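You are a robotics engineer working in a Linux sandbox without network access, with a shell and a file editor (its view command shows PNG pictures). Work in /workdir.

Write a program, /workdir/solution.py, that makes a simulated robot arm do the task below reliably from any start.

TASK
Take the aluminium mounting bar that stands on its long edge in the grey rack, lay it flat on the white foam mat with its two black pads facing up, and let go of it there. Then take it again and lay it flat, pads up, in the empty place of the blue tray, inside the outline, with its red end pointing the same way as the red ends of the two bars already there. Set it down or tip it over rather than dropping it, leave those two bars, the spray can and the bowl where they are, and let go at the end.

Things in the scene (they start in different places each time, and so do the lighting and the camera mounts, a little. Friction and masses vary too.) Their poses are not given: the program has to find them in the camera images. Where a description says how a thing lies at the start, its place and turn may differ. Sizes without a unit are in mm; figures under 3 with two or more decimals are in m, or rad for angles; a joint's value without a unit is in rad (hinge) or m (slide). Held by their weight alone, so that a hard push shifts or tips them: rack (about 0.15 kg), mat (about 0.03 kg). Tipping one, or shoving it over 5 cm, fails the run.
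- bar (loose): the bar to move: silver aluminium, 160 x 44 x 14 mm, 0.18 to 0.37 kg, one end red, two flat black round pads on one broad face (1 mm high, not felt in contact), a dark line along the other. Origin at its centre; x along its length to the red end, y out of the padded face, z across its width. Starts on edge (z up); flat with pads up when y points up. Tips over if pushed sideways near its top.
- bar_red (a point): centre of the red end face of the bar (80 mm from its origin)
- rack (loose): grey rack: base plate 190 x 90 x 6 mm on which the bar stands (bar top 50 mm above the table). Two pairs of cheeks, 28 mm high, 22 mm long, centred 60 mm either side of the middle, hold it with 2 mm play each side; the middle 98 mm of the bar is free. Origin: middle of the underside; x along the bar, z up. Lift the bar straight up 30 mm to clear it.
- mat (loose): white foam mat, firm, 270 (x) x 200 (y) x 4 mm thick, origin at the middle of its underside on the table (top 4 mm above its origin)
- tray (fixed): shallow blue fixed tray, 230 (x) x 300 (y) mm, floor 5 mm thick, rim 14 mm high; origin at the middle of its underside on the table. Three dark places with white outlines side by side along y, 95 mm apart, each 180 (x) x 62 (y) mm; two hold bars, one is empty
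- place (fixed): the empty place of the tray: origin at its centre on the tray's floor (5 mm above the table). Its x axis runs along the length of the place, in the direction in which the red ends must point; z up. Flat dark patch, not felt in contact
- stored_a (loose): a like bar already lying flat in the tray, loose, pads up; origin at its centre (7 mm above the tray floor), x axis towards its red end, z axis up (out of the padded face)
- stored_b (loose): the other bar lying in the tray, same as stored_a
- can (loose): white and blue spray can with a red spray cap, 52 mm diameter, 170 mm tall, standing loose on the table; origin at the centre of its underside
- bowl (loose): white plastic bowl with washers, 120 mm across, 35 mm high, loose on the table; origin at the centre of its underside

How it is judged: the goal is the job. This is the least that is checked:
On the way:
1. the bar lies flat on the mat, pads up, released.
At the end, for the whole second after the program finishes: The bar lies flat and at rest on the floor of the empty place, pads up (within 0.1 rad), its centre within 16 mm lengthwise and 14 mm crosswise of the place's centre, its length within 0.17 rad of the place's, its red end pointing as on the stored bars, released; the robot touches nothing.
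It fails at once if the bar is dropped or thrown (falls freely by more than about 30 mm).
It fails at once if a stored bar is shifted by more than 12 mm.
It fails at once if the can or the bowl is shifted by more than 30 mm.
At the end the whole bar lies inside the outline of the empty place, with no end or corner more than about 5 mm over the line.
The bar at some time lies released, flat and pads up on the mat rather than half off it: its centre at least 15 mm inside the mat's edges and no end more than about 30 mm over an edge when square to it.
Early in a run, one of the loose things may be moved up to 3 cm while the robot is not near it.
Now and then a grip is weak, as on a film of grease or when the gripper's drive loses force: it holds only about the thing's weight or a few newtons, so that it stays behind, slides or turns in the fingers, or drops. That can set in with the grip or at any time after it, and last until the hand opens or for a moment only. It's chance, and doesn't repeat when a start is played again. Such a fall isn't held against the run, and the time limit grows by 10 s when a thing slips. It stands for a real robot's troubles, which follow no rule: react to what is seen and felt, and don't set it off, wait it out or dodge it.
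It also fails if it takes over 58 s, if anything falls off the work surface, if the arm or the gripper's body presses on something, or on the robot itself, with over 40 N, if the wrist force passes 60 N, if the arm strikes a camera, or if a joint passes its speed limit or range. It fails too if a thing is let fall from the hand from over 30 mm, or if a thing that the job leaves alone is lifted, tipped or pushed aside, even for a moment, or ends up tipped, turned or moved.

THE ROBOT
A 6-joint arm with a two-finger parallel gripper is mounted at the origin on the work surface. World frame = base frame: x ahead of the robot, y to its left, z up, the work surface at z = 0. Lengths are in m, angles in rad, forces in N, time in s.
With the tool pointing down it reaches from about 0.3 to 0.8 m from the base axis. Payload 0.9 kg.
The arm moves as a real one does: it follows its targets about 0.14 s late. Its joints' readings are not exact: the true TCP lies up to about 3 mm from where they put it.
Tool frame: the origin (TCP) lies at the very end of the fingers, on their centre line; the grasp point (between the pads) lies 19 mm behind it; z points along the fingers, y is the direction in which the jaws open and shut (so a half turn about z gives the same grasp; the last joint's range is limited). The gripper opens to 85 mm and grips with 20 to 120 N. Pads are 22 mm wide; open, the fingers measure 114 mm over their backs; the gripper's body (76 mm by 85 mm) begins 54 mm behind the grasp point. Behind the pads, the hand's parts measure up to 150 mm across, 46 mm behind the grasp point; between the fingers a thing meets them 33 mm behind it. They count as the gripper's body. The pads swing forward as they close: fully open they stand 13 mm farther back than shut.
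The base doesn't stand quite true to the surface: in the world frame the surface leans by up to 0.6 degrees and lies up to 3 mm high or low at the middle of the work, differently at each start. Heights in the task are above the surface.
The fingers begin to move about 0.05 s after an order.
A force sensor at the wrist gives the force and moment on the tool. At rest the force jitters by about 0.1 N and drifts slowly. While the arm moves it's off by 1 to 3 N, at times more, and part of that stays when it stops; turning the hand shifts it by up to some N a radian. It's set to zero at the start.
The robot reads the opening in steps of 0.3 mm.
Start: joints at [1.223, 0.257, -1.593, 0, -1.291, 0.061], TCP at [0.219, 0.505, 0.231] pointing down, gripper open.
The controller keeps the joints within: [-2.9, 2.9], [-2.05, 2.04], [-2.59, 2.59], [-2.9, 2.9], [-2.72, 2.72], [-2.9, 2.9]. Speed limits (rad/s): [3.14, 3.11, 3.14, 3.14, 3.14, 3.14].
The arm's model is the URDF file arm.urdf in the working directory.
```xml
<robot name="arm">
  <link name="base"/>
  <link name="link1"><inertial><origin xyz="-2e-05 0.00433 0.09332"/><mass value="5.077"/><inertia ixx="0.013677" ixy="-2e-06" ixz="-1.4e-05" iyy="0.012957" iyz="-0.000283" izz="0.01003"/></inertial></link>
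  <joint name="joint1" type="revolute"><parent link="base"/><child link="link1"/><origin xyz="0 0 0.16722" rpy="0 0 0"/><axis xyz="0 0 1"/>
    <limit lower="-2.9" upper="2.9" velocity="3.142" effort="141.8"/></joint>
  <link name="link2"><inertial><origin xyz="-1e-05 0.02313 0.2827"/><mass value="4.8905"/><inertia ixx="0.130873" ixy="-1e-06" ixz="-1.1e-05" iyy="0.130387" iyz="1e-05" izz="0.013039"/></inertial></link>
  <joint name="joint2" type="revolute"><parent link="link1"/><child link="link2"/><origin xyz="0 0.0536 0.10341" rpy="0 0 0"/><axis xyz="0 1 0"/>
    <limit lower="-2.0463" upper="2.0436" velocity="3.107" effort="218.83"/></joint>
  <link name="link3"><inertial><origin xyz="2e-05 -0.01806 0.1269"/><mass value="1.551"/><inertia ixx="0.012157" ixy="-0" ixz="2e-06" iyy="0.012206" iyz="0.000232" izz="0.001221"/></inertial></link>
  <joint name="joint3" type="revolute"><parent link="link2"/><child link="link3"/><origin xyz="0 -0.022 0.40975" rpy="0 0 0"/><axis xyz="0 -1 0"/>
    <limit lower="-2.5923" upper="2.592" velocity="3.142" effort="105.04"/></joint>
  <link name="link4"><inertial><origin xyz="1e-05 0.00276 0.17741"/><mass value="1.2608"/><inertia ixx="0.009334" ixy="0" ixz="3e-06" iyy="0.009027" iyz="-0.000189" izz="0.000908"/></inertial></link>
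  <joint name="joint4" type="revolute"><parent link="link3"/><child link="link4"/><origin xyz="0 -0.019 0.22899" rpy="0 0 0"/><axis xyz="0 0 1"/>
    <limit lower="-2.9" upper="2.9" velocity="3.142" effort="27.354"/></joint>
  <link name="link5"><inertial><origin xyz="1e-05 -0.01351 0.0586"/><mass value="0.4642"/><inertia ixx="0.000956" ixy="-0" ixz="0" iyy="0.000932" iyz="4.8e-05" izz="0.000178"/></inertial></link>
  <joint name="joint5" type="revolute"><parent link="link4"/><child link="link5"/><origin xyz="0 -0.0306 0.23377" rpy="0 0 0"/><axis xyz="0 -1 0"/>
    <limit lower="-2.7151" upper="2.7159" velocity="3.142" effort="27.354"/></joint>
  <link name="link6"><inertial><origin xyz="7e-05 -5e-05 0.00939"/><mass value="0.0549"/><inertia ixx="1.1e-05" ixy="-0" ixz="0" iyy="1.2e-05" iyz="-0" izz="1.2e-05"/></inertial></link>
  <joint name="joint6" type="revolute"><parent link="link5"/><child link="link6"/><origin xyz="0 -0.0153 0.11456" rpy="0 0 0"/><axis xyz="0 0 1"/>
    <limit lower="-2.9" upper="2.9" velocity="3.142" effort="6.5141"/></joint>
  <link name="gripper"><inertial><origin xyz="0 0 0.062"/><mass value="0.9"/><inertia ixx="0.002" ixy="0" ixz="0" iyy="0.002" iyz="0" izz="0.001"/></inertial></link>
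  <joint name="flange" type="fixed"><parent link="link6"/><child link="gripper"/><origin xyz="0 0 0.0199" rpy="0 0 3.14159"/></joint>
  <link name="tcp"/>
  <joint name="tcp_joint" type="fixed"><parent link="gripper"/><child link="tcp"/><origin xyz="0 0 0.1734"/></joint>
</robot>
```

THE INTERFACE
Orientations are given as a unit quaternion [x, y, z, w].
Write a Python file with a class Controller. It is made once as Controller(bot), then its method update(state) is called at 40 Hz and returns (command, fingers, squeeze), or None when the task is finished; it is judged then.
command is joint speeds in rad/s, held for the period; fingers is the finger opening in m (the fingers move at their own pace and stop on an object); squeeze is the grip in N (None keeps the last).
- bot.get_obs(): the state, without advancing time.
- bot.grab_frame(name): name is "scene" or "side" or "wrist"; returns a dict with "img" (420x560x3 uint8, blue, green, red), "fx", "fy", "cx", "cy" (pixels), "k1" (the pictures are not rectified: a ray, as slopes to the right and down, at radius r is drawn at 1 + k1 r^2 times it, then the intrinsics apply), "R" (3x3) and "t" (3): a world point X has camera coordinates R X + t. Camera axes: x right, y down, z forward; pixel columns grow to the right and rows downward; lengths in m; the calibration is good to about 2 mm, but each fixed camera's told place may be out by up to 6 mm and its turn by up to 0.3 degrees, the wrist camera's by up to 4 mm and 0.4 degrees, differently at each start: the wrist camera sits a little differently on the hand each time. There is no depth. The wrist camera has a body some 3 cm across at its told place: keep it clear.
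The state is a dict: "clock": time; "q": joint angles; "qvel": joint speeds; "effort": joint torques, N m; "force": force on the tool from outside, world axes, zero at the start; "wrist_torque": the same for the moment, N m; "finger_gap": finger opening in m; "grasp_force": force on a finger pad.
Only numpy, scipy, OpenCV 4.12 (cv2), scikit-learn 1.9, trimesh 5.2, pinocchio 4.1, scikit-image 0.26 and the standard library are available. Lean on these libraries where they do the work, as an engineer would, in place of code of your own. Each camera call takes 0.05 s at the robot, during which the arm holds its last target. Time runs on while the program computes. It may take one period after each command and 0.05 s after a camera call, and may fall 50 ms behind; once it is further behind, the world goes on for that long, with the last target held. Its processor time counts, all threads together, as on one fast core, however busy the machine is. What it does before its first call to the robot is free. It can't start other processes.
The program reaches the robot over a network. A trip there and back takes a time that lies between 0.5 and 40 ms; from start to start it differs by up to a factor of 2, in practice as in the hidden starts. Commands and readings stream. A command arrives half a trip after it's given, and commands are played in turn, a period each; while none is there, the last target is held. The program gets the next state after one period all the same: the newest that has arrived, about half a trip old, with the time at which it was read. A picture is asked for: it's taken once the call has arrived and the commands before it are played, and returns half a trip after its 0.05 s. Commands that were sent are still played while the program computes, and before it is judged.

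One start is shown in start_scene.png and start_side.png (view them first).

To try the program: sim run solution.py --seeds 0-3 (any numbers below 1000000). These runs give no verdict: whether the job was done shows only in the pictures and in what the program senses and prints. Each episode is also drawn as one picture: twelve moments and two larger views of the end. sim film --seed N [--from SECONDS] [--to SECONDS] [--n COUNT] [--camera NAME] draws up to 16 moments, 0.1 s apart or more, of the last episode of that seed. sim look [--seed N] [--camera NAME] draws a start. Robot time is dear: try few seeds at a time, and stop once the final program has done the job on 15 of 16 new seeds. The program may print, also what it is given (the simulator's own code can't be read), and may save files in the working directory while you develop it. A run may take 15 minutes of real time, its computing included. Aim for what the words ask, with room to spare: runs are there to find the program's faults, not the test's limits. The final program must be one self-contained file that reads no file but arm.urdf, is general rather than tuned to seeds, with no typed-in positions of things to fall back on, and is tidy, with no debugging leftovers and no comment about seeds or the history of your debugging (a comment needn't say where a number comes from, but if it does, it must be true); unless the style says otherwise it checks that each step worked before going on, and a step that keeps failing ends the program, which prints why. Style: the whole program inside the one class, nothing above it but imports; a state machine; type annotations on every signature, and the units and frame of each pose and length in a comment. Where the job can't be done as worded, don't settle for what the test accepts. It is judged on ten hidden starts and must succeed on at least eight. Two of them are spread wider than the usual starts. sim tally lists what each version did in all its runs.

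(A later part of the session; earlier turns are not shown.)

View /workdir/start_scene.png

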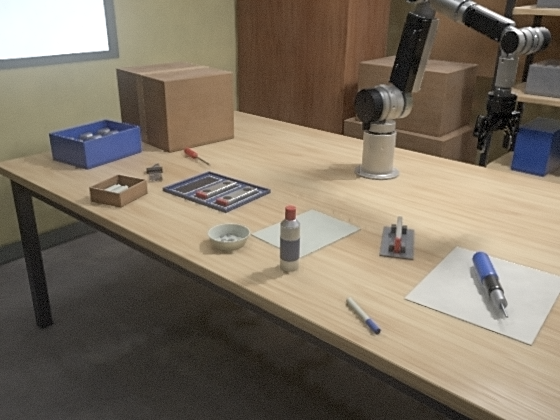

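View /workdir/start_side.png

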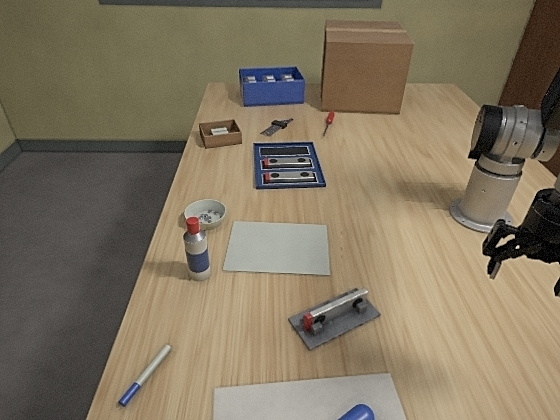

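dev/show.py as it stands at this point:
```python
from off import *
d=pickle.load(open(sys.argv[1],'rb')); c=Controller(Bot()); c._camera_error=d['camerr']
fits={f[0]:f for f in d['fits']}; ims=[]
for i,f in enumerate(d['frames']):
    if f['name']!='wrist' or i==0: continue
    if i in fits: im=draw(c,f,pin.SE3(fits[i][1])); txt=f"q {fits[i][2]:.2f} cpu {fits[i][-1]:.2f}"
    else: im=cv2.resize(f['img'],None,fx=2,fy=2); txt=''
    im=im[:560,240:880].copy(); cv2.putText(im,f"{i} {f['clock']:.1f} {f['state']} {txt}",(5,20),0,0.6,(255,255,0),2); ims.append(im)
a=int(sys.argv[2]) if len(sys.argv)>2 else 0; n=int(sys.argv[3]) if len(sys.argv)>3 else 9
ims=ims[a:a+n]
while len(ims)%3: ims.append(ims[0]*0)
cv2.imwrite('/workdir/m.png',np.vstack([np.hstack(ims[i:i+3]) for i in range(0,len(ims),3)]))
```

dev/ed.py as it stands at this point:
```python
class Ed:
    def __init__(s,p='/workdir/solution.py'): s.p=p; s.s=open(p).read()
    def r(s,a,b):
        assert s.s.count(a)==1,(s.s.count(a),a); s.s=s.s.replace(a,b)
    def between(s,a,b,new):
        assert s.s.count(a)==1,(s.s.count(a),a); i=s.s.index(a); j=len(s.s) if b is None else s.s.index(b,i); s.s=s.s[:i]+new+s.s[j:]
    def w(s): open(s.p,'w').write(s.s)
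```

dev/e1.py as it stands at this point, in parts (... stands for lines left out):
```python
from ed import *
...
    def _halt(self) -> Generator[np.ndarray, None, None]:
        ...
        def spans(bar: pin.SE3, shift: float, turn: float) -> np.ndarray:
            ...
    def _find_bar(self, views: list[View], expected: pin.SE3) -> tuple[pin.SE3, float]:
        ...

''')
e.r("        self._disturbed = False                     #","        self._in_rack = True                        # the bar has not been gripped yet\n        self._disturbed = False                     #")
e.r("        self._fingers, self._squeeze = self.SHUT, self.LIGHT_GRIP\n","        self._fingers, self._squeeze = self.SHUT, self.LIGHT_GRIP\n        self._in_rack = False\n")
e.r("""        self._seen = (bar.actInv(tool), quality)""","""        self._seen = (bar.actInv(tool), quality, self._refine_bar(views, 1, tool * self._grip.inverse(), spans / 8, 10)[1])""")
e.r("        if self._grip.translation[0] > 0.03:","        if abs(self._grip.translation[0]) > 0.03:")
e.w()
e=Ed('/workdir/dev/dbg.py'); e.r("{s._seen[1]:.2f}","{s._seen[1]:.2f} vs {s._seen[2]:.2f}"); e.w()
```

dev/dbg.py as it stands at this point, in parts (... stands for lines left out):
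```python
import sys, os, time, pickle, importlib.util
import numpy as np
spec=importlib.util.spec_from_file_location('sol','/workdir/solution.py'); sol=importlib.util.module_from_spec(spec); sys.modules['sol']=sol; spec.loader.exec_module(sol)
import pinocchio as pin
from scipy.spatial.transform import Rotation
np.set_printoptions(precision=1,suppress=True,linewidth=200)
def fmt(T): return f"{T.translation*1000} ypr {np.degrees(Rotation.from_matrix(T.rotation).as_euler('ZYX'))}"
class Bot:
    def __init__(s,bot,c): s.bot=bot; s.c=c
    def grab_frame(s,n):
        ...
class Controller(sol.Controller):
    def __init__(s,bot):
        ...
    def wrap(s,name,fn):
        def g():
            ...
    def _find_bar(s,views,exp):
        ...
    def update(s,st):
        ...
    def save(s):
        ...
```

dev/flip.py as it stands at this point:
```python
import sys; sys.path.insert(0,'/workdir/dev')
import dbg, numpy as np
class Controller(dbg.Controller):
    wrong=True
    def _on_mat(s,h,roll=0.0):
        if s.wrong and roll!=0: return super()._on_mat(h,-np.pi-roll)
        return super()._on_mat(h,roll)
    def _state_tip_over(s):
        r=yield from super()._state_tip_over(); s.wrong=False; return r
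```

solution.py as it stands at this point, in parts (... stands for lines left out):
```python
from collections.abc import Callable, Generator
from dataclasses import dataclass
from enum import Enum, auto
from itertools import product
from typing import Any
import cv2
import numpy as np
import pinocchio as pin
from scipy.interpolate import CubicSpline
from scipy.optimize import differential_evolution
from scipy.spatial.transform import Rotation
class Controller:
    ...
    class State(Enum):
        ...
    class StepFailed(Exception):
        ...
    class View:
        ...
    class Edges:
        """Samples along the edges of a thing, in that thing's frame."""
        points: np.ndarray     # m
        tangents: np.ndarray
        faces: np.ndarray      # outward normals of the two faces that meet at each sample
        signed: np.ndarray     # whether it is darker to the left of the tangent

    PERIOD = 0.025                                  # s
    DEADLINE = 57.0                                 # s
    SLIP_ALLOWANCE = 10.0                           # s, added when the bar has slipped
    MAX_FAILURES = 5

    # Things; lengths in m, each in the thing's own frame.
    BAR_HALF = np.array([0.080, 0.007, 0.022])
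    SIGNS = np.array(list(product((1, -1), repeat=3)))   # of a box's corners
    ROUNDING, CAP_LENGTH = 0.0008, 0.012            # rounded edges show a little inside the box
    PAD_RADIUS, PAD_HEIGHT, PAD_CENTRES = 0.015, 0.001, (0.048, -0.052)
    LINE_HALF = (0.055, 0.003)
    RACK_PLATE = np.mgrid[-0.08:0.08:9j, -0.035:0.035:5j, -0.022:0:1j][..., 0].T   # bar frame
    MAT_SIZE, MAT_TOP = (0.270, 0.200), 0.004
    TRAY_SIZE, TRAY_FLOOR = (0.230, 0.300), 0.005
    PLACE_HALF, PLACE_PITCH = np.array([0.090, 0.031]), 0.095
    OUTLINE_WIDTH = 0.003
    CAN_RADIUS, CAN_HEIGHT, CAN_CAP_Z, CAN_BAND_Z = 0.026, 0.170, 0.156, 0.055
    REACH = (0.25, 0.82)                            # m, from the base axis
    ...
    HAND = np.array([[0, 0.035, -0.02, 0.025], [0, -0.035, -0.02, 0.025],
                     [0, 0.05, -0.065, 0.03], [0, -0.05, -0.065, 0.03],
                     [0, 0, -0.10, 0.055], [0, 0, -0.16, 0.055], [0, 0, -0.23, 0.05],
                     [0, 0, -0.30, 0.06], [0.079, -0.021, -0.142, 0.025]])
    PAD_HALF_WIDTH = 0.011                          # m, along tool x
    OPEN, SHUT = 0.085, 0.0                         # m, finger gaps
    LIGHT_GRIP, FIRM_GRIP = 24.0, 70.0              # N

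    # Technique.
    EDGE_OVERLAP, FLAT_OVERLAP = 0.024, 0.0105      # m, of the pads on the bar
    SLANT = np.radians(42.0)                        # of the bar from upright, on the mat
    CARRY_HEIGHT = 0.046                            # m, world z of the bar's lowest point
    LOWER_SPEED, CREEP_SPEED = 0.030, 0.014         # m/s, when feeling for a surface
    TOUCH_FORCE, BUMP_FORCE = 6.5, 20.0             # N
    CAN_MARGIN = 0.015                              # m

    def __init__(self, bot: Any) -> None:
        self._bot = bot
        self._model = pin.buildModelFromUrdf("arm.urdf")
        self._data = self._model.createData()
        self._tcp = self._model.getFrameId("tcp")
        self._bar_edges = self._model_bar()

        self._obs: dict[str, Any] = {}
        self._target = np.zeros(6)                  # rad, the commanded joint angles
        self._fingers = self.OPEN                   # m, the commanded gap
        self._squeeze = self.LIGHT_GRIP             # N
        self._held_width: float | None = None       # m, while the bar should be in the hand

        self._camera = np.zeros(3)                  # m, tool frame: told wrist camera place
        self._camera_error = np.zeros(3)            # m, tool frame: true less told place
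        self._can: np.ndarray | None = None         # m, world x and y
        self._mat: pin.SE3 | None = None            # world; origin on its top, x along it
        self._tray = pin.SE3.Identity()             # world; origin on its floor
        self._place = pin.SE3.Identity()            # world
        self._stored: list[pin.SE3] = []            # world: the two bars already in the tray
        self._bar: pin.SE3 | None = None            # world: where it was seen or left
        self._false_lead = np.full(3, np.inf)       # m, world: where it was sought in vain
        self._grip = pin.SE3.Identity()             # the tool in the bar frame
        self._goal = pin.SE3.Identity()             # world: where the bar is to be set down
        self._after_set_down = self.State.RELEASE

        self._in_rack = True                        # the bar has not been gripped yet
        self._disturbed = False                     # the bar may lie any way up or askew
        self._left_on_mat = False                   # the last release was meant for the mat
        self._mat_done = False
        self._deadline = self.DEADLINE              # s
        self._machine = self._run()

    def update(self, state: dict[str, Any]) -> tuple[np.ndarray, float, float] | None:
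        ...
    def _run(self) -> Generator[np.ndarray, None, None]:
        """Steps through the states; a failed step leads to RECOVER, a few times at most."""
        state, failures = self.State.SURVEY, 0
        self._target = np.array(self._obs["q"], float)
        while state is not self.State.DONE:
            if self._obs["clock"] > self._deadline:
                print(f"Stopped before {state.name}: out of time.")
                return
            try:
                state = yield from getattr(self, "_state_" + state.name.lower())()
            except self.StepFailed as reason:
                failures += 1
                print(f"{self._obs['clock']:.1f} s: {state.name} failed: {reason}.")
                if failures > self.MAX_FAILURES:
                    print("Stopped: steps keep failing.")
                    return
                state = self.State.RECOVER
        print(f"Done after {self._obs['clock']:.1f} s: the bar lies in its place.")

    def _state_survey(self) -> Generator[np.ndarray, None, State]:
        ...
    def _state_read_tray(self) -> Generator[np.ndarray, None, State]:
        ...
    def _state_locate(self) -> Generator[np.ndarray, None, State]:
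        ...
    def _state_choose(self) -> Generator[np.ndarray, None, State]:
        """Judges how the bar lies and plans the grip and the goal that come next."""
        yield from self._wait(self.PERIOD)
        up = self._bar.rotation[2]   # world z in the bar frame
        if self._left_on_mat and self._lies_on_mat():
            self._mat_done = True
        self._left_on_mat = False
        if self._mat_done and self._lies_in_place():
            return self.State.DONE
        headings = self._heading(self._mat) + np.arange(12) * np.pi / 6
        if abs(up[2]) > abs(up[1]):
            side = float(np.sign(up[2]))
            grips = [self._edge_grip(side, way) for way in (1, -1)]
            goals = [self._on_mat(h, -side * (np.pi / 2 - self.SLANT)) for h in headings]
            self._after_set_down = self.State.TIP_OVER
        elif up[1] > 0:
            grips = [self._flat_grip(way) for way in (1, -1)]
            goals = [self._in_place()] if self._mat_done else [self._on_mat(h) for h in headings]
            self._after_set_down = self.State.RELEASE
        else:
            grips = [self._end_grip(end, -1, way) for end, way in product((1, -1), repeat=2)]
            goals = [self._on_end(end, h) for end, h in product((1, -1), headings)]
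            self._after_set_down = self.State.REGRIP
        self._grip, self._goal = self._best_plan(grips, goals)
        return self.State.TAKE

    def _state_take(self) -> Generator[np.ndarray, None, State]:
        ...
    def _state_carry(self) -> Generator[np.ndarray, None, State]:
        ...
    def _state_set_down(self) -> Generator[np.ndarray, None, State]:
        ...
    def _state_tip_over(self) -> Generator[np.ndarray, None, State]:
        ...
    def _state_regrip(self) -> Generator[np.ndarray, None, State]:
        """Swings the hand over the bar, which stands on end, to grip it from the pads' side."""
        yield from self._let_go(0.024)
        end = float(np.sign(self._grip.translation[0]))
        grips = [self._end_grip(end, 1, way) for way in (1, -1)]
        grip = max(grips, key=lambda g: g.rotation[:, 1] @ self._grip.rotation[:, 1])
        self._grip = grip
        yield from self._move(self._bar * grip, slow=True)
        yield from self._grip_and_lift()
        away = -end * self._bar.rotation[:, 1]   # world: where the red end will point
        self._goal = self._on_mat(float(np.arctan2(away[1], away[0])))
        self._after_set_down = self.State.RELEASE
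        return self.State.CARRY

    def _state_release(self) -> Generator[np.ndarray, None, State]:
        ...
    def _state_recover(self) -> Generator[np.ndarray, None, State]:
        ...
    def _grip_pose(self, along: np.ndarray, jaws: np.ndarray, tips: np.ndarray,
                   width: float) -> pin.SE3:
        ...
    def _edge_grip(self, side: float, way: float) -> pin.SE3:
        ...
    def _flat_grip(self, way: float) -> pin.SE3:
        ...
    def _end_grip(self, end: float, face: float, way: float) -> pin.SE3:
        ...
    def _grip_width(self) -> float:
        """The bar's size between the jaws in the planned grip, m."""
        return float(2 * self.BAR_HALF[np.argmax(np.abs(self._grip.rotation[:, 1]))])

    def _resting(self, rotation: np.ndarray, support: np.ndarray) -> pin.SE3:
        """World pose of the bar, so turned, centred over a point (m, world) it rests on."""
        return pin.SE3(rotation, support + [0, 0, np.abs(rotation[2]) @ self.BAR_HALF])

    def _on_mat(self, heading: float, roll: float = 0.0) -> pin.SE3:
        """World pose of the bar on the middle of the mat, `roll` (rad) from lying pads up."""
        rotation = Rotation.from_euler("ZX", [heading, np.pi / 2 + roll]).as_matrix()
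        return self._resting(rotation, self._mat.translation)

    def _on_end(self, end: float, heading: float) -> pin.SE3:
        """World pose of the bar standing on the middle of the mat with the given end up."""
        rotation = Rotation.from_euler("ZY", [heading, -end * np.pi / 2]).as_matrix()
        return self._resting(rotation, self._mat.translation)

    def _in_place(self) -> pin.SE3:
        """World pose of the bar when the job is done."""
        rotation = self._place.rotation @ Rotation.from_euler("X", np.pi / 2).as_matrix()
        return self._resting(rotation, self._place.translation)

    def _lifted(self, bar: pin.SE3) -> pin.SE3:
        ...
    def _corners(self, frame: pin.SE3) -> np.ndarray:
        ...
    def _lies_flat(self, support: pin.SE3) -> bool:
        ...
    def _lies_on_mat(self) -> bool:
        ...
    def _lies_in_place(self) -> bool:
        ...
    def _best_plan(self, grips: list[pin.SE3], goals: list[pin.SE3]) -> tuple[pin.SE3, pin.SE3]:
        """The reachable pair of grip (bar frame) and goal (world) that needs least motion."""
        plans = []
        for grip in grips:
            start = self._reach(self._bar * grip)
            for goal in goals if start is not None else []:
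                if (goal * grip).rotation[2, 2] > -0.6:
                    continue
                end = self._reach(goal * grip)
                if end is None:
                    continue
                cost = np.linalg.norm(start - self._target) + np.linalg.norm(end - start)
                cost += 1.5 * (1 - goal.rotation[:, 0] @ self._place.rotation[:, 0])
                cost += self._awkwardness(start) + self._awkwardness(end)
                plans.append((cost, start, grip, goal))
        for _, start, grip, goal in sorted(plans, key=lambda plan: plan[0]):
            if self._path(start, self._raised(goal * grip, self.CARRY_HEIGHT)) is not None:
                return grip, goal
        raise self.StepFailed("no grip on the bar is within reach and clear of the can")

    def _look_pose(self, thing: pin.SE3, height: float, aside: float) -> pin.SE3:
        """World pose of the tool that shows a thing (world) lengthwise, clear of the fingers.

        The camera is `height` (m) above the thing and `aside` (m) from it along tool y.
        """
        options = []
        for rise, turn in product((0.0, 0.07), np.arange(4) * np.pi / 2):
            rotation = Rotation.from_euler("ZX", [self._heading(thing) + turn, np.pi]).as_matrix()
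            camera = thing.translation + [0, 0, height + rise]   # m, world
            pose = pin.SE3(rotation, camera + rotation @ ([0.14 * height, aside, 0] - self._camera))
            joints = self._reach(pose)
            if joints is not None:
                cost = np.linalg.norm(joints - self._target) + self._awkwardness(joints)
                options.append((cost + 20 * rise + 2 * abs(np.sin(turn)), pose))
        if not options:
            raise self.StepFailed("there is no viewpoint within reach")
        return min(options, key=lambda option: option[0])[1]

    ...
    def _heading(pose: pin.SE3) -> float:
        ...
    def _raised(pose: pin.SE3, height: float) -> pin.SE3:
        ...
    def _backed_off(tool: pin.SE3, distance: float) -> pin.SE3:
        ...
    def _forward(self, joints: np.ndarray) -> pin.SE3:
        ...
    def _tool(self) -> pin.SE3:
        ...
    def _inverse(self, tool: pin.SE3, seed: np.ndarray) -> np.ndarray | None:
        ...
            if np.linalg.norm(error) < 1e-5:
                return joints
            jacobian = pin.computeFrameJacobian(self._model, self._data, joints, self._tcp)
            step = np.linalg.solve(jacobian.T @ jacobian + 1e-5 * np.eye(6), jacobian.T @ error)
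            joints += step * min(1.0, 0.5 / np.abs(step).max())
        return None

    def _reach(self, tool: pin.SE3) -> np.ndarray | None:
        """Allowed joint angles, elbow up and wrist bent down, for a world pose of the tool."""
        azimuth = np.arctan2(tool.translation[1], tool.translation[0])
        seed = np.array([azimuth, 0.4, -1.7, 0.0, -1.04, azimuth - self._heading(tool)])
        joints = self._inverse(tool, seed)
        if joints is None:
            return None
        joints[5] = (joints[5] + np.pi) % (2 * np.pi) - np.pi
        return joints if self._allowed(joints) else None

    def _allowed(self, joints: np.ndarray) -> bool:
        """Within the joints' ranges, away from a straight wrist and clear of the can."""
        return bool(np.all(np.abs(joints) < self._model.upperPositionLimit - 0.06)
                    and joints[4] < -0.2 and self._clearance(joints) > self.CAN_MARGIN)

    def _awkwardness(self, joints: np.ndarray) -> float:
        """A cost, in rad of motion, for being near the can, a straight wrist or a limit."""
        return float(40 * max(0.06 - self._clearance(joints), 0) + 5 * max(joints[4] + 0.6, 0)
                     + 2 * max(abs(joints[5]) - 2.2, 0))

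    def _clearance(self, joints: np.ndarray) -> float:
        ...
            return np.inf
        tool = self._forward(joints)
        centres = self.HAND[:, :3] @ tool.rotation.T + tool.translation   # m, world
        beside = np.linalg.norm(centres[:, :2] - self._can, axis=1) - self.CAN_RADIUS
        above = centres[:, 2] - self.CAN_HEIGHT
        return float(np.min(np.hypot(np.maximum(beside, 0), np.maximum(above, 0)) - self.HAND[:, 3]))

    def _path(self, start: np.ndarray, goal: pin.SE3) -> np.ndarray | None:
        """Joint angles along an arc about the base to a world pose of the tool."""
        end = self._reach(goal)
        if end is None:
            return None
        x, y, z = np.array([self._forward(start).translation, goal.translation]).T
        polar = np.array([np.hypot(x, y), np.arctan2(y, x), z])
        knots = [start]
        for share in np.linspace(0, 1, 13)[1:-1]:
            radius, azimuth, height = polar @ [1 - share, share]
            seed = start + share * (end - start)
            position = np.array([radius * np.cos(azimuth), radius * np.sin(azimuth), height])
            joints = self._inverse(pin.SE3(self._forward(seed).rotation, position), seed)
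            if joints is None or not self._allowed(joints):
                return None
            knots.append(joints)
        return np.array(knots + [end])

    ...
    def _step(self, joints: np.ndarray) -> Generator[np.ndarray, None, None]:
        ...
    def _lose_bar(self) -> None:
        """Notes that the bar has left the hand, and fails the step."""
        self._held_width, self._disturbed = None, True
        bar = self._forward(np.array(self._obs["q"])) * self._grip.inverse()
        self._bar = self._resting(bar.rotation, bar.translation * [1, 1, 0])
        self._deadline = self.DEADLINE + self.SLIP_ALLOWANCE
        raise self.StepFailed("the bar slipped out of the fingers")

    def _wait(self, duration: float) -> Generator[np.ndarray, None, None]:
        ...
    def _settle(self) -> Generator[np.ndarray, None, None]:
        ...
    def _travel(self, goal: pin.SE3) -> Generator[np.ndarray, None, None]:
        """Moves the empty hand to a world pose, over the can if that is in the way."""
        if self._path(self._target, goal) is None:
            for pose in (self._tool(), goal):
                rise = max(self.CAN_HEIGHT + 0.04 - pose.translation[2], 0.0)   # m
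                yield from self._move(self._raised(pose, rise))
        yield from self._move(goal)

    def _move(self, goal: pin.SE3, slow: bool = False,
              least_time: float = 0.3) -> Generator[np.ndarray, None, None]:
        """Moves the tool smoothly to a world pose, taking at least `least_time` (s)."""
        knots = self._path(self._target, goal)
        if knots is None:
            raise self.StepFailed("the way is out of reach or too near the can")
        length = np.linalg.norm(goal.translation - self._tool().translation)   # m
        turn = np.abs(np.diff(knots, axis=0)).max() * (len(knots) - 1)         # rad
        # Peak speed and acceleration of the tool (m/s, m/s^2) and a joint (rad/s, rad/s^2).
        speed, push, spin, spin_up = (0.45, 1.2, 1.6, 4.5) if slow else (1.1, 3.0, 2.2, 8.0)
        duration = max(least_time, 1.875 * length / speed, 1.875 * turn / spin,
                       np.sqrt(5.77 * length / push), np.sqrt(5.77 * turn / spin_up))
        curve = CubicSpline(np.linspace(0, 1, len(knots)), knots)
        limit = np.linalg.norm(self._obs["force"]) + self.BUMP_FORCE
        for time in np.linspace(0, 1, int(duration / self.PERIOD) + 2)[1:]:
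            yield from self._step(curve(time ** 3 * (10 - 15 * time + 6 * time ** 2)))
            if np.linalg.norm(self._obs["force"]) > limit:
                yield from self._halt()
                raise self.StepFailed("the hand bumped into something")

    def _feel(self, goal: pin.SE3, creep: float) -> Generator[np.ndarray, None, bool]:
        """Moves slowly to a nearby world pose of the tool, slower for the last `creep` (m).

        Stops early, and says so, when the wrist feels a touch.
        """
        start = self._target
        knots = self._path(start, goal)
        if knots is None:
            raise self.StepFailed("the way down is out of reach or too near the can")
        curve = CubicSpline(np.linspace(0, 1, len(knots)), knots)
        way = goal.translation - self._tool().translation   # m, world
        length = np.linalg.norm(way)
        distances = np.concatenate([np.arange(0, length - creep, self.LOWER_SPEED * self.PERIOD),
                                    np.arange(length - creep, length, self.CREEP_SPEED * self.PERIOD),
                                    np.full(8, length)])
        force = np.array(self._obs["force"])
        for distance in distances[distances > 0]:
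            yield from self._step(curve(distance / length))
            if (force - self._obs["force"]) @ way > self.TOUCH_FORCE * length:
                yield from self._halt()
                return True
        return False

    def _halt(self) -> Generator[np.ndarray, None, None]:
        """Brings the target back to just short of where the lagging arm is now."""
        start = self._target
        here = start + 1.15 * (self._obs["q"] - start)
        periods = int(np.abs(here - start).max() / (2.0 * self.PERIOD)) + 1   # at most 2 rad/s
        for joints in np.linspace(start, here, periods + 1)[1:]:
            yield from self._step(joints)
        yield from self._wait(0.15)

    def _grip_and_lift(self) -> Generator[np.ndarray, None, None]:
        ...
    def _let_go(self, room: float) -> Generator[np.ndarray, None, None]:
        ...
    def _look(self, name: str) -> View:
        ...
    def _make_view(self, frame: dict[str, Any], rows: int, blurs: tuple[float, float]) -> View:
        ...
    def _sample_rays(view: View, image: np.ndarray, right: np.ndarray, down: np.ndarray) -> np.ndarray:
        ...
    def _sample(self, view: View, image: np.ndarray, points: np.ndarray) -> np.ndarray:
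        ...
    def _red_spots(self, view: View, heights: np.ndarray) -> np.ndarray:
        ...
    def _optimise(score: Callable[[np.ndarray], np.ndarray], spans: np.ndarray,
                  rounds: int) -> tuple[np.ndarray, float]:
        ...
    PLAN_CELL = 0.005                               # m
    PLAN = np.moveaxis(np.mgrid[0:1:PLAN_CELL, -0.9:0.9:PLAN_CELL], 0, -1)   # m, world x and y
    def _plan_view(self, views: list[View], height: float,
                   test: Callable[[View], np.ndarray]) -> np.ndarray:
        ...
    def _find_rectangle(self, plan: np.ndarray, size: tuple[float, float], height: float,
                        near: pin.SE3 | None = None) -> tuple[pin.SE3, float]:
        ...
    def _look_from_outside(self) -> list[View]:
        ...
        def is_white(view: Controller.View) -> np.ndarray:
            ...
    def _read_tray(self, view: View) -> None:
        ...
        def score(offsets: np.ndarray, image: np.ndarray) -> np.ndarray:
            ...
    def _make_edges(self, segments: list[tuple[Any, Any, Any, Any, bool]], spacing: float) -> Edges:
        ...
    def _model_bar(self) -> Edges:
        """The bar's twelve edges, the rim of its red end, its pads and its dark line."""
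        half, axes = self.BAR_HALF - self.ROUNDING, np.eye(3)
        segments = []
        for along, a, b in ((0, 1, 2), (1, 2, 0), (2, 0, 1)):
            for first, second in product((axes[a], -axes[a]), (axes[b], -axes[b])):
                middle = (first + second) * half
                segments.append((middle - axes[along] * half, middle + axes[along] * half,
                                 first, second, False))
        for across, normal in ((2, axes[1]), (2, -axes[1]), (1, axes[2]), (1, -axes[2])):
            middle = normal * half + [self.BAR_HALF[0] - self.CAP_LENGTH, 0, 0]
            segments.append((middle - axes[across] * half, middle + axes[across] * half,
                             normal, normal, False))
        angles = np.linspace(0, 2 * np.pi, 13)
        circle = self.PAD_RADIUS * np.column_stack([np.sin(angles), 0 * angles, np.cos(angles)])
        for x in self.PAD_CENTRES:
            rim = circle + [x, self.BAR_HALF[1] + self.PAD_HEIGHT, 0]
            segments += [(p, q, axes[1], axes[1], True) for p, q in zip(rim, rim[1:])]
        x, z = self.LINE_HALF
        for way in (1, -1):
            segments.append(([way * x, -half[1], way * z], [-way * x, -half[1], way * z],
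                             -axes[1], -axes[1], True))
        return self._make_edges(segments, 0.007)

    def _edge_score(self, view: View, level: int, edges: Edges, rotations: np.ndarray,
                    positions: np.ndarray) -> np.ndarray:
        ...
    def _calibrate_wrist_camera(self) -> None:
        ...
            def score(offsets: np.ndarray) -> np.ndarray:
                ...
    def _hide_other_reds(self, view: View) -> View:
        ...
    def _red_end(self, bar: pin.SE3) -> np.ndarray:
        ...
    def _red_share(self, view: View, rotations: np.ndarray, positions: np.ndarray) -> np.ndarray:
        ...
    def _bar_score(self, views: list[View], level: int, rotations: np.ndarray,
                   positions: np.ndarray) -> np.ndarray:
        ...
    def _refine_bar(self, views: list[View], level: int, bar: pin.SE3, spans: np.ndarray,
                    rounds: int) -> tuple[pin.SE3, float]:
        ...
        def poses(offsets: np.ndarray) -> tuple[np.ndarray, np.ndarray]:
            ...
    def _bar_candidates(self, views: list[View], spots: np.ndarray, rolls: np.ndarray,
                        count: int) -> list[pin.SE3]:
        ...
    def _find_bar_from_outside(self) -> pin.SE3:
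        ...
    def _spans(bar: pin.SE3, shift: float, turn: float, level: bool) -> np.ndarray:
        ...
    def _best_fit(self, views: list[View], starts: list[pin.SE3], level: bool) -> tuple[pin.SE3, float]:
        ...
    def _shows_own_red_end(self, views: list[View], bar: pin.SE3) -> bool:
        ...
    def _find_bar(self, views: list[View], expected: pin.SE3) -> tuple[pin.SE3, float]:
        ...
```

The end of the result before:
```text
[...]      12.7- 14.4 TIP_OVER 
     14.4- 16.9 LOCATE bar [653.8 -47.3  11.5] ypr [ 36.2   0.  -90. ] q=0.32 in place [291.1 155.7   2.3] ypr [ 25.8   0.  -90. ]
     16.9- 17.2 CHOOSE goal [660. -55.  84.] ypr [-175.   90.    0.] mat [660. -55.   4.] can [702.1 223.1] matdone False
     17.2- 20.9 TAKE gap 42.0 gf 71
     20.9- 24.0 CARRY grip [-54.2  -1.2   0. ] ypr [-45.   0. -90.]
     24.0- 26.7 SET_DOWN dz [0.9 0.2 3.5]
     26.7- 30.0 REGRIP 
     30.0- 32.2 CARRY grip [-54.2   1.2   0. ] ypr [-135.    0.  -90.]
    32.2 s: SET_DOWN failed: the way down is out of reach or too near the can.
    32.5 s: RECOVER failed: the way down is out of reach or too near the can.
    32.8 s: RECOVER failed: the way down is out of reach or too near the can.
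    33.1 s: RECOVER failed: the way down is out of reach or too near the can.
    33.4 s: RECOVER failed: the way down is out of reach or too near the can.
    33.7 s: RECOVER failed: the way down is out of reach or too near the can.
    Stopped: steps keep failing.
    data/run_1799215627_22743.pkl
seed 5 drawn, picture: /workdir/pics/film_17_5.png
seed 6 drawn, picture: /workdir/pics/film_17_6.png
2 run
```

```bash
cd /workdir; sim film --seed 5 --from 17.5 --to 34.5 --n 16 --camera side; python dev/show.py data/run_1799215639_22742.pkl 3 3; python - <<'E'
import pickle,numpy as np
np.set_printoptions(precision=2,suppress=True)
for n in ('1799215627_22743','1799215639_22742'):
  d=pickle.load(open(f'/workdir/data/run_{n}.pkl','rb')); last=''
  for st,q,f,cur in d['log']:
    if cur!=last: print(round(st['clock'],1),cur,q); last=cur
E
```

View /workdir/m.png

```text
picture: /workdir/pics/part_1_5.png
0.0 SURVEY [ 1.22  0.26 -1.59  0.   -1.29  0.06]
0.0 READ_TRAY [ 1.22  0.26 -1.59  0.   -1.29  0.06]
2.2 LOCATE [-0.6   0.07 -1.83 -0.   -1.25 -0.77]
5.0 CHOOSE [ 0.86  0.32 -1.74  0.   -1.08 -0.48]
5.3 TAKE [ 0.86  0.32 -1.74  0.   -1.08 -0.48]
8.4 CARRY [ 0.87  0.5  -1.66 -0.   -0.98 -0.47]
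10.8 SET_DOWN [ 0.22  0.57 -1.86 -1.13 -0.75  0.49]
12.7 TIP_OVER [ 0.21  0.64 -1.86 -1.21 -0.72  0.59]
14.4 LOCATE [ 0.36  0.5  -1.93 -1.07 -0.83  0.55]
16.9 CHOOSE [-0.05  0.5  -1.53  0.   -1.11 -0.68]
17.2 TAKE [-0.05  0.5  -1.53  0.   -1.11 -0.68]
20.9 CARRY [-0.43  0.43 -1.89  1.14 -0.75 -1.91]
24.0 SET_DOWN [ 0.28  0.61 -1.44 -0.79 -1.37 -1.1 ]
26.7 REGRIP [ 0.28  0.68 -1.48 -0.81 -1.28 -1.01]
30.0 CARRY [-0.35  0.78 -1.02  0.7  -1.7  -2.05]
32.2 RECOVER [ 0.36  0.78 -1.46 -0.79 -1.27 -0.91]
0.0 SURVEY [ 1.22  0.26 -1.59  0.   -1.29  0.06]
0.0 READ_TRAY [ 1.22  0.26 -1.59  0.   -1.29  0.06]
2.2 LOCATE [-0.55  0.4  -1.43 -0.   -1.32 -0.72]
4.7 CHOOSE [ 0.53  0.15 -1.93 -0.   -1.06 -0.47]
5.1 TAKE [ 0.53  0.15 -1.93 -0.   -1.06 -0.47]
8.2 CARRY [ 0.55  0.36 -1.87 -0.   -0.92 -0.45]
10.1 SET_DOWN [ 0.44  0.47 -1.99 -0.7  -1.18  0.92]
12.0 TIP_OVER [ 0.44  0.55 -1.99 -0.73 -1.11  0.98]
13.8 LOCATE [ 0.58  0.52 -1.87 -0.61 -1.29  0.95]
15.9 CHOOSE [ 0.11  0.06 -2.1  -0.   -0.98  0.13]
16.2 TAKE [ 0.11  0.06 -2.1   0.   -0.98  0.13]
19.7 CARRY [ 0.03  0.91 -1.17  0.04 -1.85  0.05]
22.2 SET_DOWN [-0.48  0.01 -2.07  0.87 -1.17 -1.9 ]
24.8 REGRIP [-0.49  0.13 -2.12  0.94 -1.07 -2.05]
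28.2 CARRY [ 0.35  0.47 -1.62 -0.46 -1.7  -0.57]
30.7 SET_DOWN [-0.62  0.27 -2.13  0.95 -1.06 -2.26]
33.6 RELEASE [-0.63  0.44 -2.13  1.03 -0.97 -2.43]
34.1 LOCATE [-0.71  0.36 -2.12  0.94 -1.06 -2.38]
36.5 CHOOSE [ 0.    0.09 -2.06 -0.   -0.99 -1.03]
36.8 TAKE [ 0.    0.09 -2.06 -0.   -0.99 -1.03]
39.5 CARRY [ 0.07  0.28 -2.02 -0.   -0.84 -0.97]
43.4 SET_DOWN [-0.61  0.77 -1.28 -0.   -1.1   2.32]
45.5 RELEASE [-0.61  0.82 -1.29 -0.   -1.03  2.32]
46.0 LOCATE [-0.61  0.76 -1.28 -0.   -1.11  2.32]
47.7 CHOOSE [-0.58  0.8  -1.07 -0.   -1.28  2.35]
```

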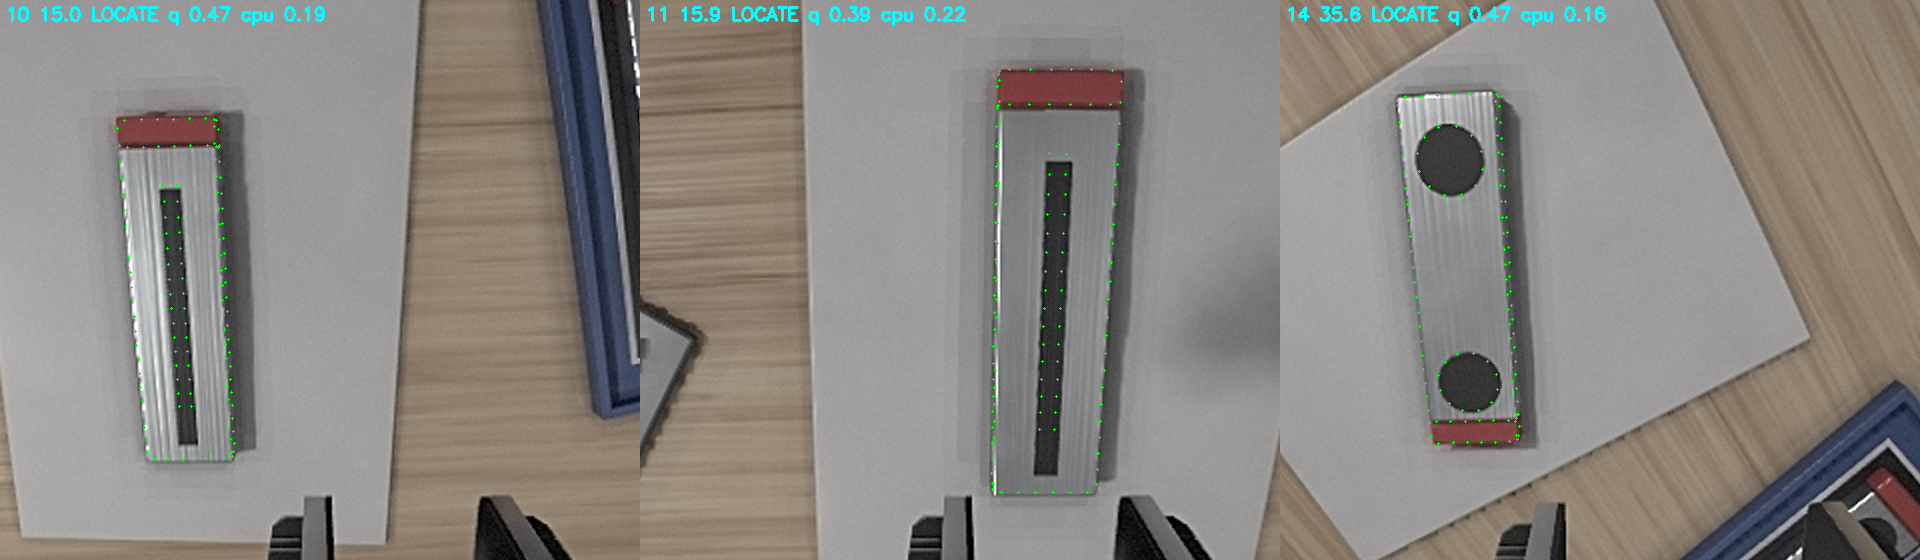

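View /workdir/pics/part_1_5.png

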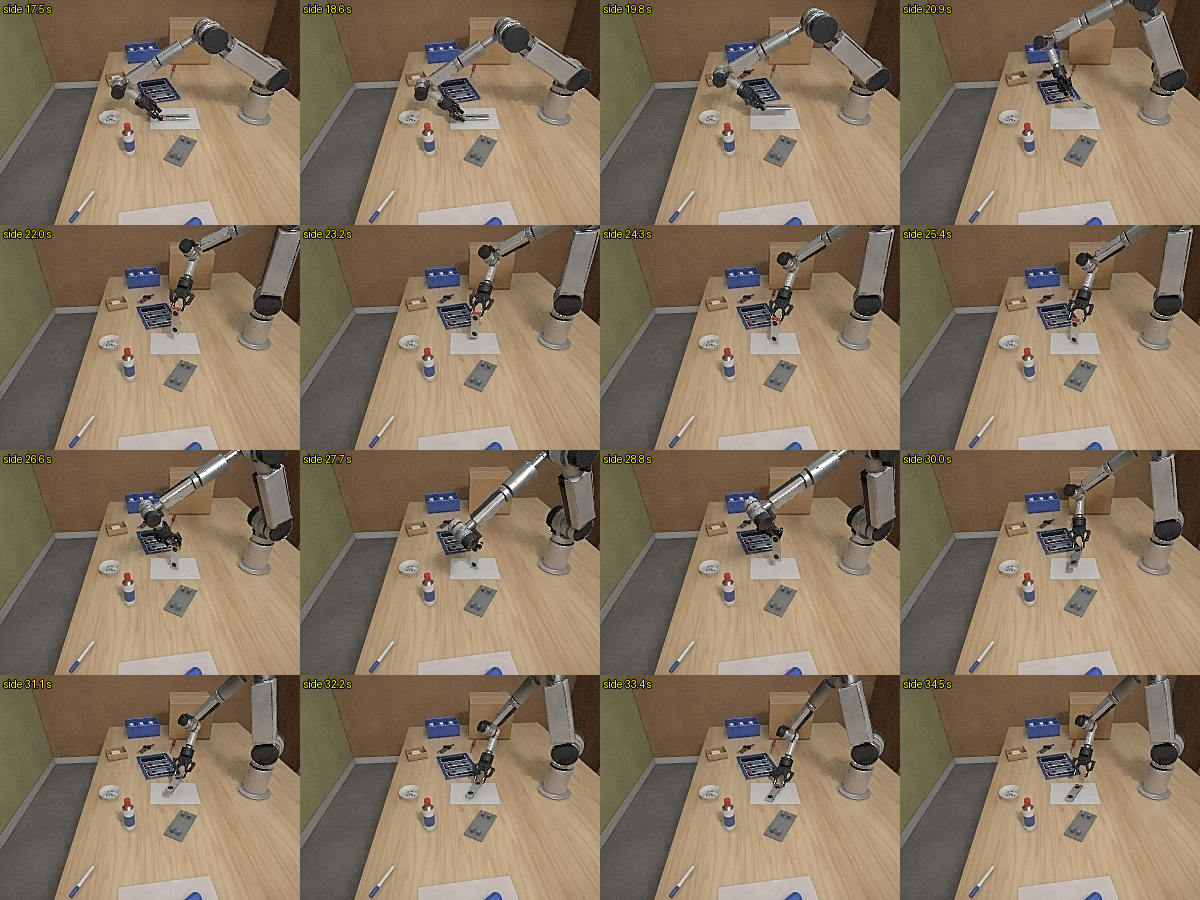

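```bash
cd /workdir; cat > dev/e5.py <<'E'
from ed import *
e=Ed()
e.r("LINE_HALF = (0.055, 0.003)","LINE_ENDS, LINE_HALF_WIDTH = (0.050, -0.070), 0.0045")
e.between("        x, z = self.LINE_HALF","        return self._make_edges(segments, 0.007)",'''        for way in (1, -1):
            start, end = ([x, -self.BAR_HALF[1], way * self.LINE_HALF_WIDTH] for x in self.LINE_ENDS[::way])
            segments.append((start, end, -axes[1], -axes[1], True))
''')
e.r("""    DEADLINE = 57.0                                 # s
    SLIP_ALLOWANCE = 10.0                           # s, added when the bar has slipped
    MAX_FAILURES = 5
""","    MAX_FAILURES, MAX_GRIPS = 6, 7\n")
e.r("        self._deadline = self.DEADLINE              # s\n","")
e.r("        self._deadline = self.DEADLINE + self.SLIP_ALLOWANCE\n","")
e.r("state, failures = self.State.SURVEY, 0","state, failures, grips = self.State.SURVEY, 0, 0")
e.between('''            if self._obs["clock"] > self._deadline''',"            try:",'''            grips += state is self.State.TAKE
            if grips > self.MAX_GRIPS:
                print("Stopped: the bar keeps ending up where it should not be.")
                return
''')
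e.between("        headings = self._heading(self._mat)","        if abs(up[2])","        headings = self._mat_headings()\n")
e.r("    def _on_mat(self",'''    def _mat_headings(self) -> np.ndarray:
        """The directions (rad, about world z) in which the bar may be put on the mat."""
        return self._heading(self._mat) + np.arange(12) * np.pi / 6

    def _on_mat(self''')
e.r("""            goals = [self._on_end(end, h) for end, h in product((1, -1), headings)]
""","""            goals = [self._on_end(end, h) for end, h in product((1, -1), headings)]
            goals = [goal for goal in goals if self._can_swing_over(goal)]
""")
e.between("        end = float(np.sign(self._grip.translation[0]))","        self._after_set_down = self.State.RELEASE\n        return self.State.CARRY",'''        end = float(np.sign(self._grip.translation[0]))
        grip = self._end_grip(end, 1, float(self._grip.rotation[2, 1]))
        self._grip, self._goal = self._best_plan([grip], [self._on_mat(h) for h in self._mat_headings()])
        yield from self._move(self._bar * grip, slow=True)
        yield from self._grip_and_lift()
''')
e.r("    def _in_place(self",'''    def _can_swing_over(self, standing: pin.SE3) -> bool:
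        """Whether a bar standing on end (world) can be gripped from both broad faces in turn."""
        end = float(np.sign(standing.rotation[2, 0]))
        for way in (1, -1):
            start = self._reach(standing * self._end_grip(end, -1, way), self.CAN_MARGIN)
            goal = standing * self._end_grip(end, 1, way)
            if start is not None and self._path(start, goal, self.CAN_MARGIN) is None:
                return False
        return True

    def _in_place(self''')
# margins
e.r("    CAN_MARGIN = 0.015                              # m\n","    CAN_MARGIN, LEAST_MARGIN = 0.020, 0.005         # m, to the can: planned, and in any case\n")
e.r("start = self._reach(self._bar * grip)","start = self._reach(self._bar * grip, self.CAN_MARGIN)")
e.r("end = self._reach(goal * grip)","end = self._reach(goal * grip, self.CAN_MARGIN)")
e.r("if self._path(start, self._raised(goal * grip, self.CARRY_HEIGHT)) is not None:","if self._path(start, self._raised(goal * grip, self.CARRY_HEIGHT), self.CAN_MARGIN) is not None:")
e.r("joints = self._reach(pose)","joints = self._reach(pose, self.CAN_MARGIN)")
e.r("def _reach(self, tool: pin.SE3) ->","def _reach(self, tool: pin.SE3, margin: float) ->")
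e.r("return joints if self._allowed(joints) else None","return joints if self._allowed(joints, margin) else None")
e.between("    def _allowed(self","    def _awkwardness",'''    def _allowed(self, joints: np.ndarray, margin: float) -> bool:
        """Within the joints' ranges, wrist not straight and `margin` (m) clear of the can.

        The margins to the joints' limits shrink with `margin`, so plans leave room to spare.
        """
        slack = 0.04 + 6 * max(margin, 0)   # rad
        return bool(np.all(np.abs(joints) < self._model.upperPositionLimit - slack)
                    and joints[4] < -0.1 - slack and self._clearance(joints) > margin)

''')
e.r("""    def _path(self, start: np.ndarray, goal: pin.SE3) -> np.ndarray | None:
        \"\"\"Joint angles along an arc about the base to a world pose of the tool.\"\"\"
        end = self._reach(goal)
""","""    def _path(self, start: np.ndarray, goal: pin.SE3, margin: float) -> np.ndarray | None:
        \"\"\"Joint angles along an arc about the base to a world pose of the tool.

        It stays `margin` (m) from the can, or about as far as at the start if that is less.
        \"\"\"
        margin = min(margin, self._clearance(start) - 0.002)
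        end = self._reach(goal, margin)
""")
e.r("if joints is None or not self._allowed(joints):","if joints is None or not self._allowed(joints, margin):")
e.r("if self._path(self._target, goal) is None:","if self._path(self._target, goal, self.CAN_MARGIN) is None:")
e.r("knots = self._path(self._target, goal)","knots = self._path(self._target, goal, self.LEAST_MARGIN)")
e.r("""        start = self._target
        knots = self._path(start, goal)
""","""        knots = self._path(self._target, goal, self.LEAST_MARGIN)
""")
e.w()
e=Ed('/workdir/dev/dbg.py'); e.r("import numpy as np\n","import numpy as np, warnings\nwarnings.simplefilter('ignore')\n"); e.w()
E
python dev/e5.py; mv data/run_* data/old/
cat > dev/inject.py <<'E'
import sys; sys.path.insert(0,'/workdir/dev')
import dbg, numpy as np
class Base(dbg.Controller):
    """opens the fingers briefly at a given time after the n-th grip, to mimic a slip"""
    plan=[]
    def __init__(s,bot):
        super().__init__(bot); s.n=0; s.t0=None; s.was=None; s.pl=None
    def update(s,st):
        r=super().update(st)
        if r is None: return r
        if s._held_width is not None and s.was is None:
            s.n+=1; s.t0=st['clock']; s.w=s._held_width
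            if s.pl is None: s.pl=s.plan[int(abs(s._place.translation[0])*1e5)%len(s.plan)]; print('inject',s.pl)
        s.was=s._held_width
        if s.pl and s.n in s.pl and s.pl[s.n]<=st['clock']-s.t0<s.pl[s.n]+0.3: return r[0],s.w+0.003,r[2]
        return r
E
mk(){ printf "import sys; sys.path.insert(0,'/workdir/dev')\nimport inject\nclass Controller(inject.Base):\n    plan=[$2]\n" > dev/$1.py; }
mk dA "{1:1.2}"; mk dB "{1:1.45}"; mk dC "{2:1.75}"
sim run dev/dA.py --seeds 7; sim run dev/dB.py --seeds 8; sim run dev/dC.py --seeds 3
```

```text
seed 7: ran (31.59 s, 4.91 s of it while the program computed)
  peaks (forces smoothed over 0.04 s; joint_speed as a share of its limit): {'wrist_N': 8.99, 'joint_speed': 0.69}
  printed:
      0.0-  0.0 SURVEY camerr [0.9 1.3 1.6] mat [660. 170.   4.] ypr [-5.  0.  0.] can [703.8 344.6] tray [ 445. -335.    5.] ypr [5. 0. 0.]
      0.0-  2.1 READ_TRAY place [ 448.3 -237.3    2.8] ypr [2.7 0.  0. ]
      2.1-  4.9 LOCATE bar [482.5 432.7  31.8] ypr [64.6  0.   0. ] q=0.37 in place [ 65.4 667.6  29. ] ypr [61.9  0.   0. ]
      4.9-  5.2 CHOOSE goal [650. 160.  25.] ypr [-32.  -0.  42.] mat [650. 160.   4.] can [703.8 344.7] matdone False
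    inject {1: 1.2}
      5.2-  8.3 TAKE gap 12.8 gf 70
    9.4 s: CARRY failed: the bar slipped out of the fingers.
      9.4- 10.4 RECOVER 
     10.4- 12.6 LOCATE bar [589.1 291.5  11.6] ypr [20.5  0.  90. ] q=0.36 in place [165.3 521.6   8.8] ypr [17.8 -0.  90. ]
    13.4 s: CHOOSE failed: no grip on the bar is within reach and clear of the can.
     13.4- 14.4 RECOVER 
     14.4- 16.1 LOCATE bar [588.9 291.3  11.5] ypr [20.6  0.  90. ] q=0.42 in place [165.1 521.4   8.7] ypr [17.9  0.  90. ]
    16.8 s: CHOOSE failed: no grip on the bar is within reach and clear of the can.
     16.8- 17.8 RECOVER 
     17.8- 19.4 LOCATE bar [588.8 291.2  11.4] ypr [20.6  0.  90. ] q=0.41 in place [165.  521.4   8.6] ypr [17.9  0.  90. ]
    20.2 s: CHOOSE failed: no grip on the bar is within reach and clear of the can.
     20.2- 21.2 RECOVER 
     21.2- 22.8 LOCATE bar [588.9 291.3  11.4] ypr [20.5  0.  90. ] q=0.41 in place [165.1 521.4   8.6] ypr [17.8 -0.  90. ]
    23.6 s: CHOOSE failed: no grip on the bar is within reach and clear of the can.
     23.6- 24.6 RECOVER 
     24.6- 26.2 LOCATE bar [588.8 291.3  11.4] ypr [20.6  0.  90. ] q=0.42 in place [165.  521.4   8.6] ypr [17.9  0.  90. ]
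    26.9 s: CHOOSE failed: no grip on the bar is within reach and clear of the can.
     26.9- 27.9 RECOVER 
     27.9- 29.5 LOCATE bar [588.8 291.3  11.3] ypr [20.6  0.  90. ] q=0.41 in place [165.  521.4   8.5] ypr [17.9  0.  90. ]
    30.3 s: CHOOSE failed: no grip on the bar is within reach and clear of the can.
    Stopped: steps keep failing.
    data/run_1799215727_26337.pkl
seed 7 drawn, picture: /workdir/pics/film_18_7.png
1 run
seed 8: ran (34.23 s, 1.97 s of it while the program computed)
  peaks (forces smoothed over 0.04 s; joint_speed as a share of its limit): {'wrist_N': 17.09, 'joint_speed': 0.65}
  printed:
      0.0-  0.0 SURVEY camerr [2.1 1.6 1.5] mat [450.  45.   4.] ypr [-5.  0.  0.] can [ 661.1 -320.9] tray [ 580. -325.    5.] ypr [-5.  0.  0.]
      0.0-  2.1 READ_TRAY place [ 581.1 -394.7    5.5] ypr [-2.3  0.   0. ]
      2.1-  4.7 LOCATE bar [402.3 348.   27.7] ypr [73.3  0.   0. ] q=0.37 in place [-208.2  735.    22.2] ypr [75.6  0.   0. ]
      4.7-  5.1 CHOOSE goal [470.  50.  25.] ypr [-2.  0. 42.] mat [470.  50.   4.] can [ 661.4 -320.2] matdone False
    inject {1: 1.45}
      5.1-  8.2 TAKE gap 12.8 gf 69
      8.2-  9.7 CARRY grip [-0. -0. -2.] ypr [  0.   0. 180.]
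      9.7- 11.1 SET_DOWN dz [ 0.2  0.4 10. ]
     11.1- 12.9 TIP_OVER 
     12.9- 14.9 LOCATE bar [466.4  52.5   9.7] ypr [-3.5  0.  90. ] q=0.44 in place [-132.4  442.2    4.2] ypr [-1.2  0.  90. ]
    15.2 s: CHOOSE failed: no grip on the bar is within reach and clear of the can.
     15.2- 16.2 RECOVER 
     16.2- 17.8 LOCATE bar [466.2  52.5  10.1] ypr [-3.4  0.  90. ] q=0.44 in place [-132.5  442.2    4.6] ypr [-1.1  0.  90. ]
    18.2 s: CHOOSE failed: no grip on the bar is within reach and clear of the can.
     18.2- 19.2 RECOVER 
     19.2- 20.8 LOCATE bar [466.   52.5  10. ] ypr [-3.4  0.  90. ] q=0.44 in place [-132.7  442.2    4.5] ypr [-1.1  0.  90. ]
    21.1 s: CHOOSE failed: no grip on the bar is within reach and clear of the can.
     21.1- 22.1 RECOVER 
     22.1- 23.7 LOCATE bar [465.7  52.5   9.8] ypr [-3.5  0.  90. ] q=0.44 in place [-133.1  442.2    4.4] ypr [-1.2  0.  90. ]
    24.0 s: CHOOSE failed: no grip on the bar is within reach and clear of the can.
     24.0- 25.0 RECOVER 
     25.0- 26.6 LOCATE bar [465.5  52.5  10.2] ypr [-3.5 -0.  90. ] q=0.44 in place [-133.3  442.2    4.7] ypr [-1.2  0.  90. ]
    26.9 s: CHOOSE failed: no grip on the bar is within reach and clear of the can.
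     26.9- 27.9 RECOVER 
     27.9- 29.6 LOCATE bar [465.3  52.5  10.1] ypr [-3.5  0.  90. ] q=0.44 in place [-133.5  442.2    4.7] ypr [-1.2  0.  90. ]
    30.0 s: CHOOSE failed: no grip on the bar is within reach and clear of the can.
     30.0- 31.0 RECOVER 
     31.0- 32.6 LOCATE bar [464.8  52.5   9.9] ypr [-3.5  0.  90. ] q=0.45 in place [-134.   442.2    4.5] ypr [-1.2  0.  90. ]
    32.9 s: CHOOSE failed: no grip on the bar is within reach and clear of the can.
    Stopped: steps keep failing.
    data/run_1799215772_28490.pkl
seed 8 drawn, picture: /workdir/pics/film_19_8.png
1 run
seed 3: ran (33.18 s, 1.46 s of it while the program computed)
  peaks (forces smoothed over 0.04 s; joint_speed as a share of its limit): {'wrist_N': 19.15, 'joint_speed': 0.68}
  printed:
      0.0-  0.0 SURVEY camerr [0.6 0.2 2.1] mat [530. 120.   4.] ypr [0. 0. 0.] can [745.7 224.7] tray [ 535. -320.    5.] ypr [15.  0.  0.]
      0.0-  2.1 READ_TRAY place [ 564.4 -414.9    1.3] ypr [16.2  0.   0. ]
      2.1-  4.7 LOCATE bar [512.1 357.3  25.8] ypr [75.3  0.   0. ] q=0.38 in place [165.8 756.   24.4] ypr [59.  0.  0.]
      4.7-  5.0 CHOOSE goal [550. 110.  25.] ypr [30.  0. 42.] mat [550. 110.   4.] can [745.7 224.8] matdone False
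    inject {2: 1.75}
      5.0-  8.2 TAKE gap 12.8 gf 69
      8.2-  9.5 CARRY grip [-0. -0. -2.] ypr [  0.   0. 180.]
      9.5- 11.6 SET_DOWN dz [-0.4  0.2 -1.4]
     11.6- 13.3 TIP_OVER 
     13.3- 15.1 LOCATE bar [552.7 103.8   8.9] ypr [29.4  0.  90. ] q=0.41 in place [133.9 501.2   7.6] ypr [13.2  0.  90. ]
     15.1- 15.4 CHOOSE goal [ 564.4 -414.9    8.3] ypr [16.2  0.  90. ] mat [550. 110.   4.] can [745.6 224.9] matdone True
     15.4- 18.1 TAKE gap 42.0 gf 71
    19.7 s: CARRY failed: the bar slipped out of the fingers.
     19.7- 20.7 RECOVER 
     20.7- 22.5 LOCATE bar [ 624.8 -189.7   17.6] ypr [18.4  8.  92.1] q=0.47 in place [121.  199.3  16.2] ypr [ 2.2  8.  92.1]
     22.5- 23.2 CHOOSE goal [ 564.4 -414.9    8.3] ypr [16.2  0.  90. ] mat [550. 110.   4.] can [745.7 224.8] matdone True
     23.2- 26.0 TAKE gap 42.0 gf 71
     26.0- 27.2 CARRY grip [-0.  -6.1 -0. ] ypr [ 0.  0. 90.]
     27.2- 29.2 SET_DOWN dz [ 0.8 -0.7  2.6]
     29.2- 29.7 RELEASE 
     29.7- 31.6 LOCATE bar [ 564.7 -414.5    9.3] ypr [16.1  0.  90. ] q=0.58 in place [0.4 0.3 8. ] ypr [-0.1  0.  90. ]
     31.6- 31.9 CHOOSE goal [ 564.4 -414.9    8.3] ypr [16.2  0.  90. ] mat [550. 110.   4.] can [745.7 224.5] matdone True
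    Done after 31.9 s: the bar lies in its place.
    data/run_1799215807_30882.pkl
seed 3 drawn, picture: /workdir/pics/film_20_3.png
1 run
```

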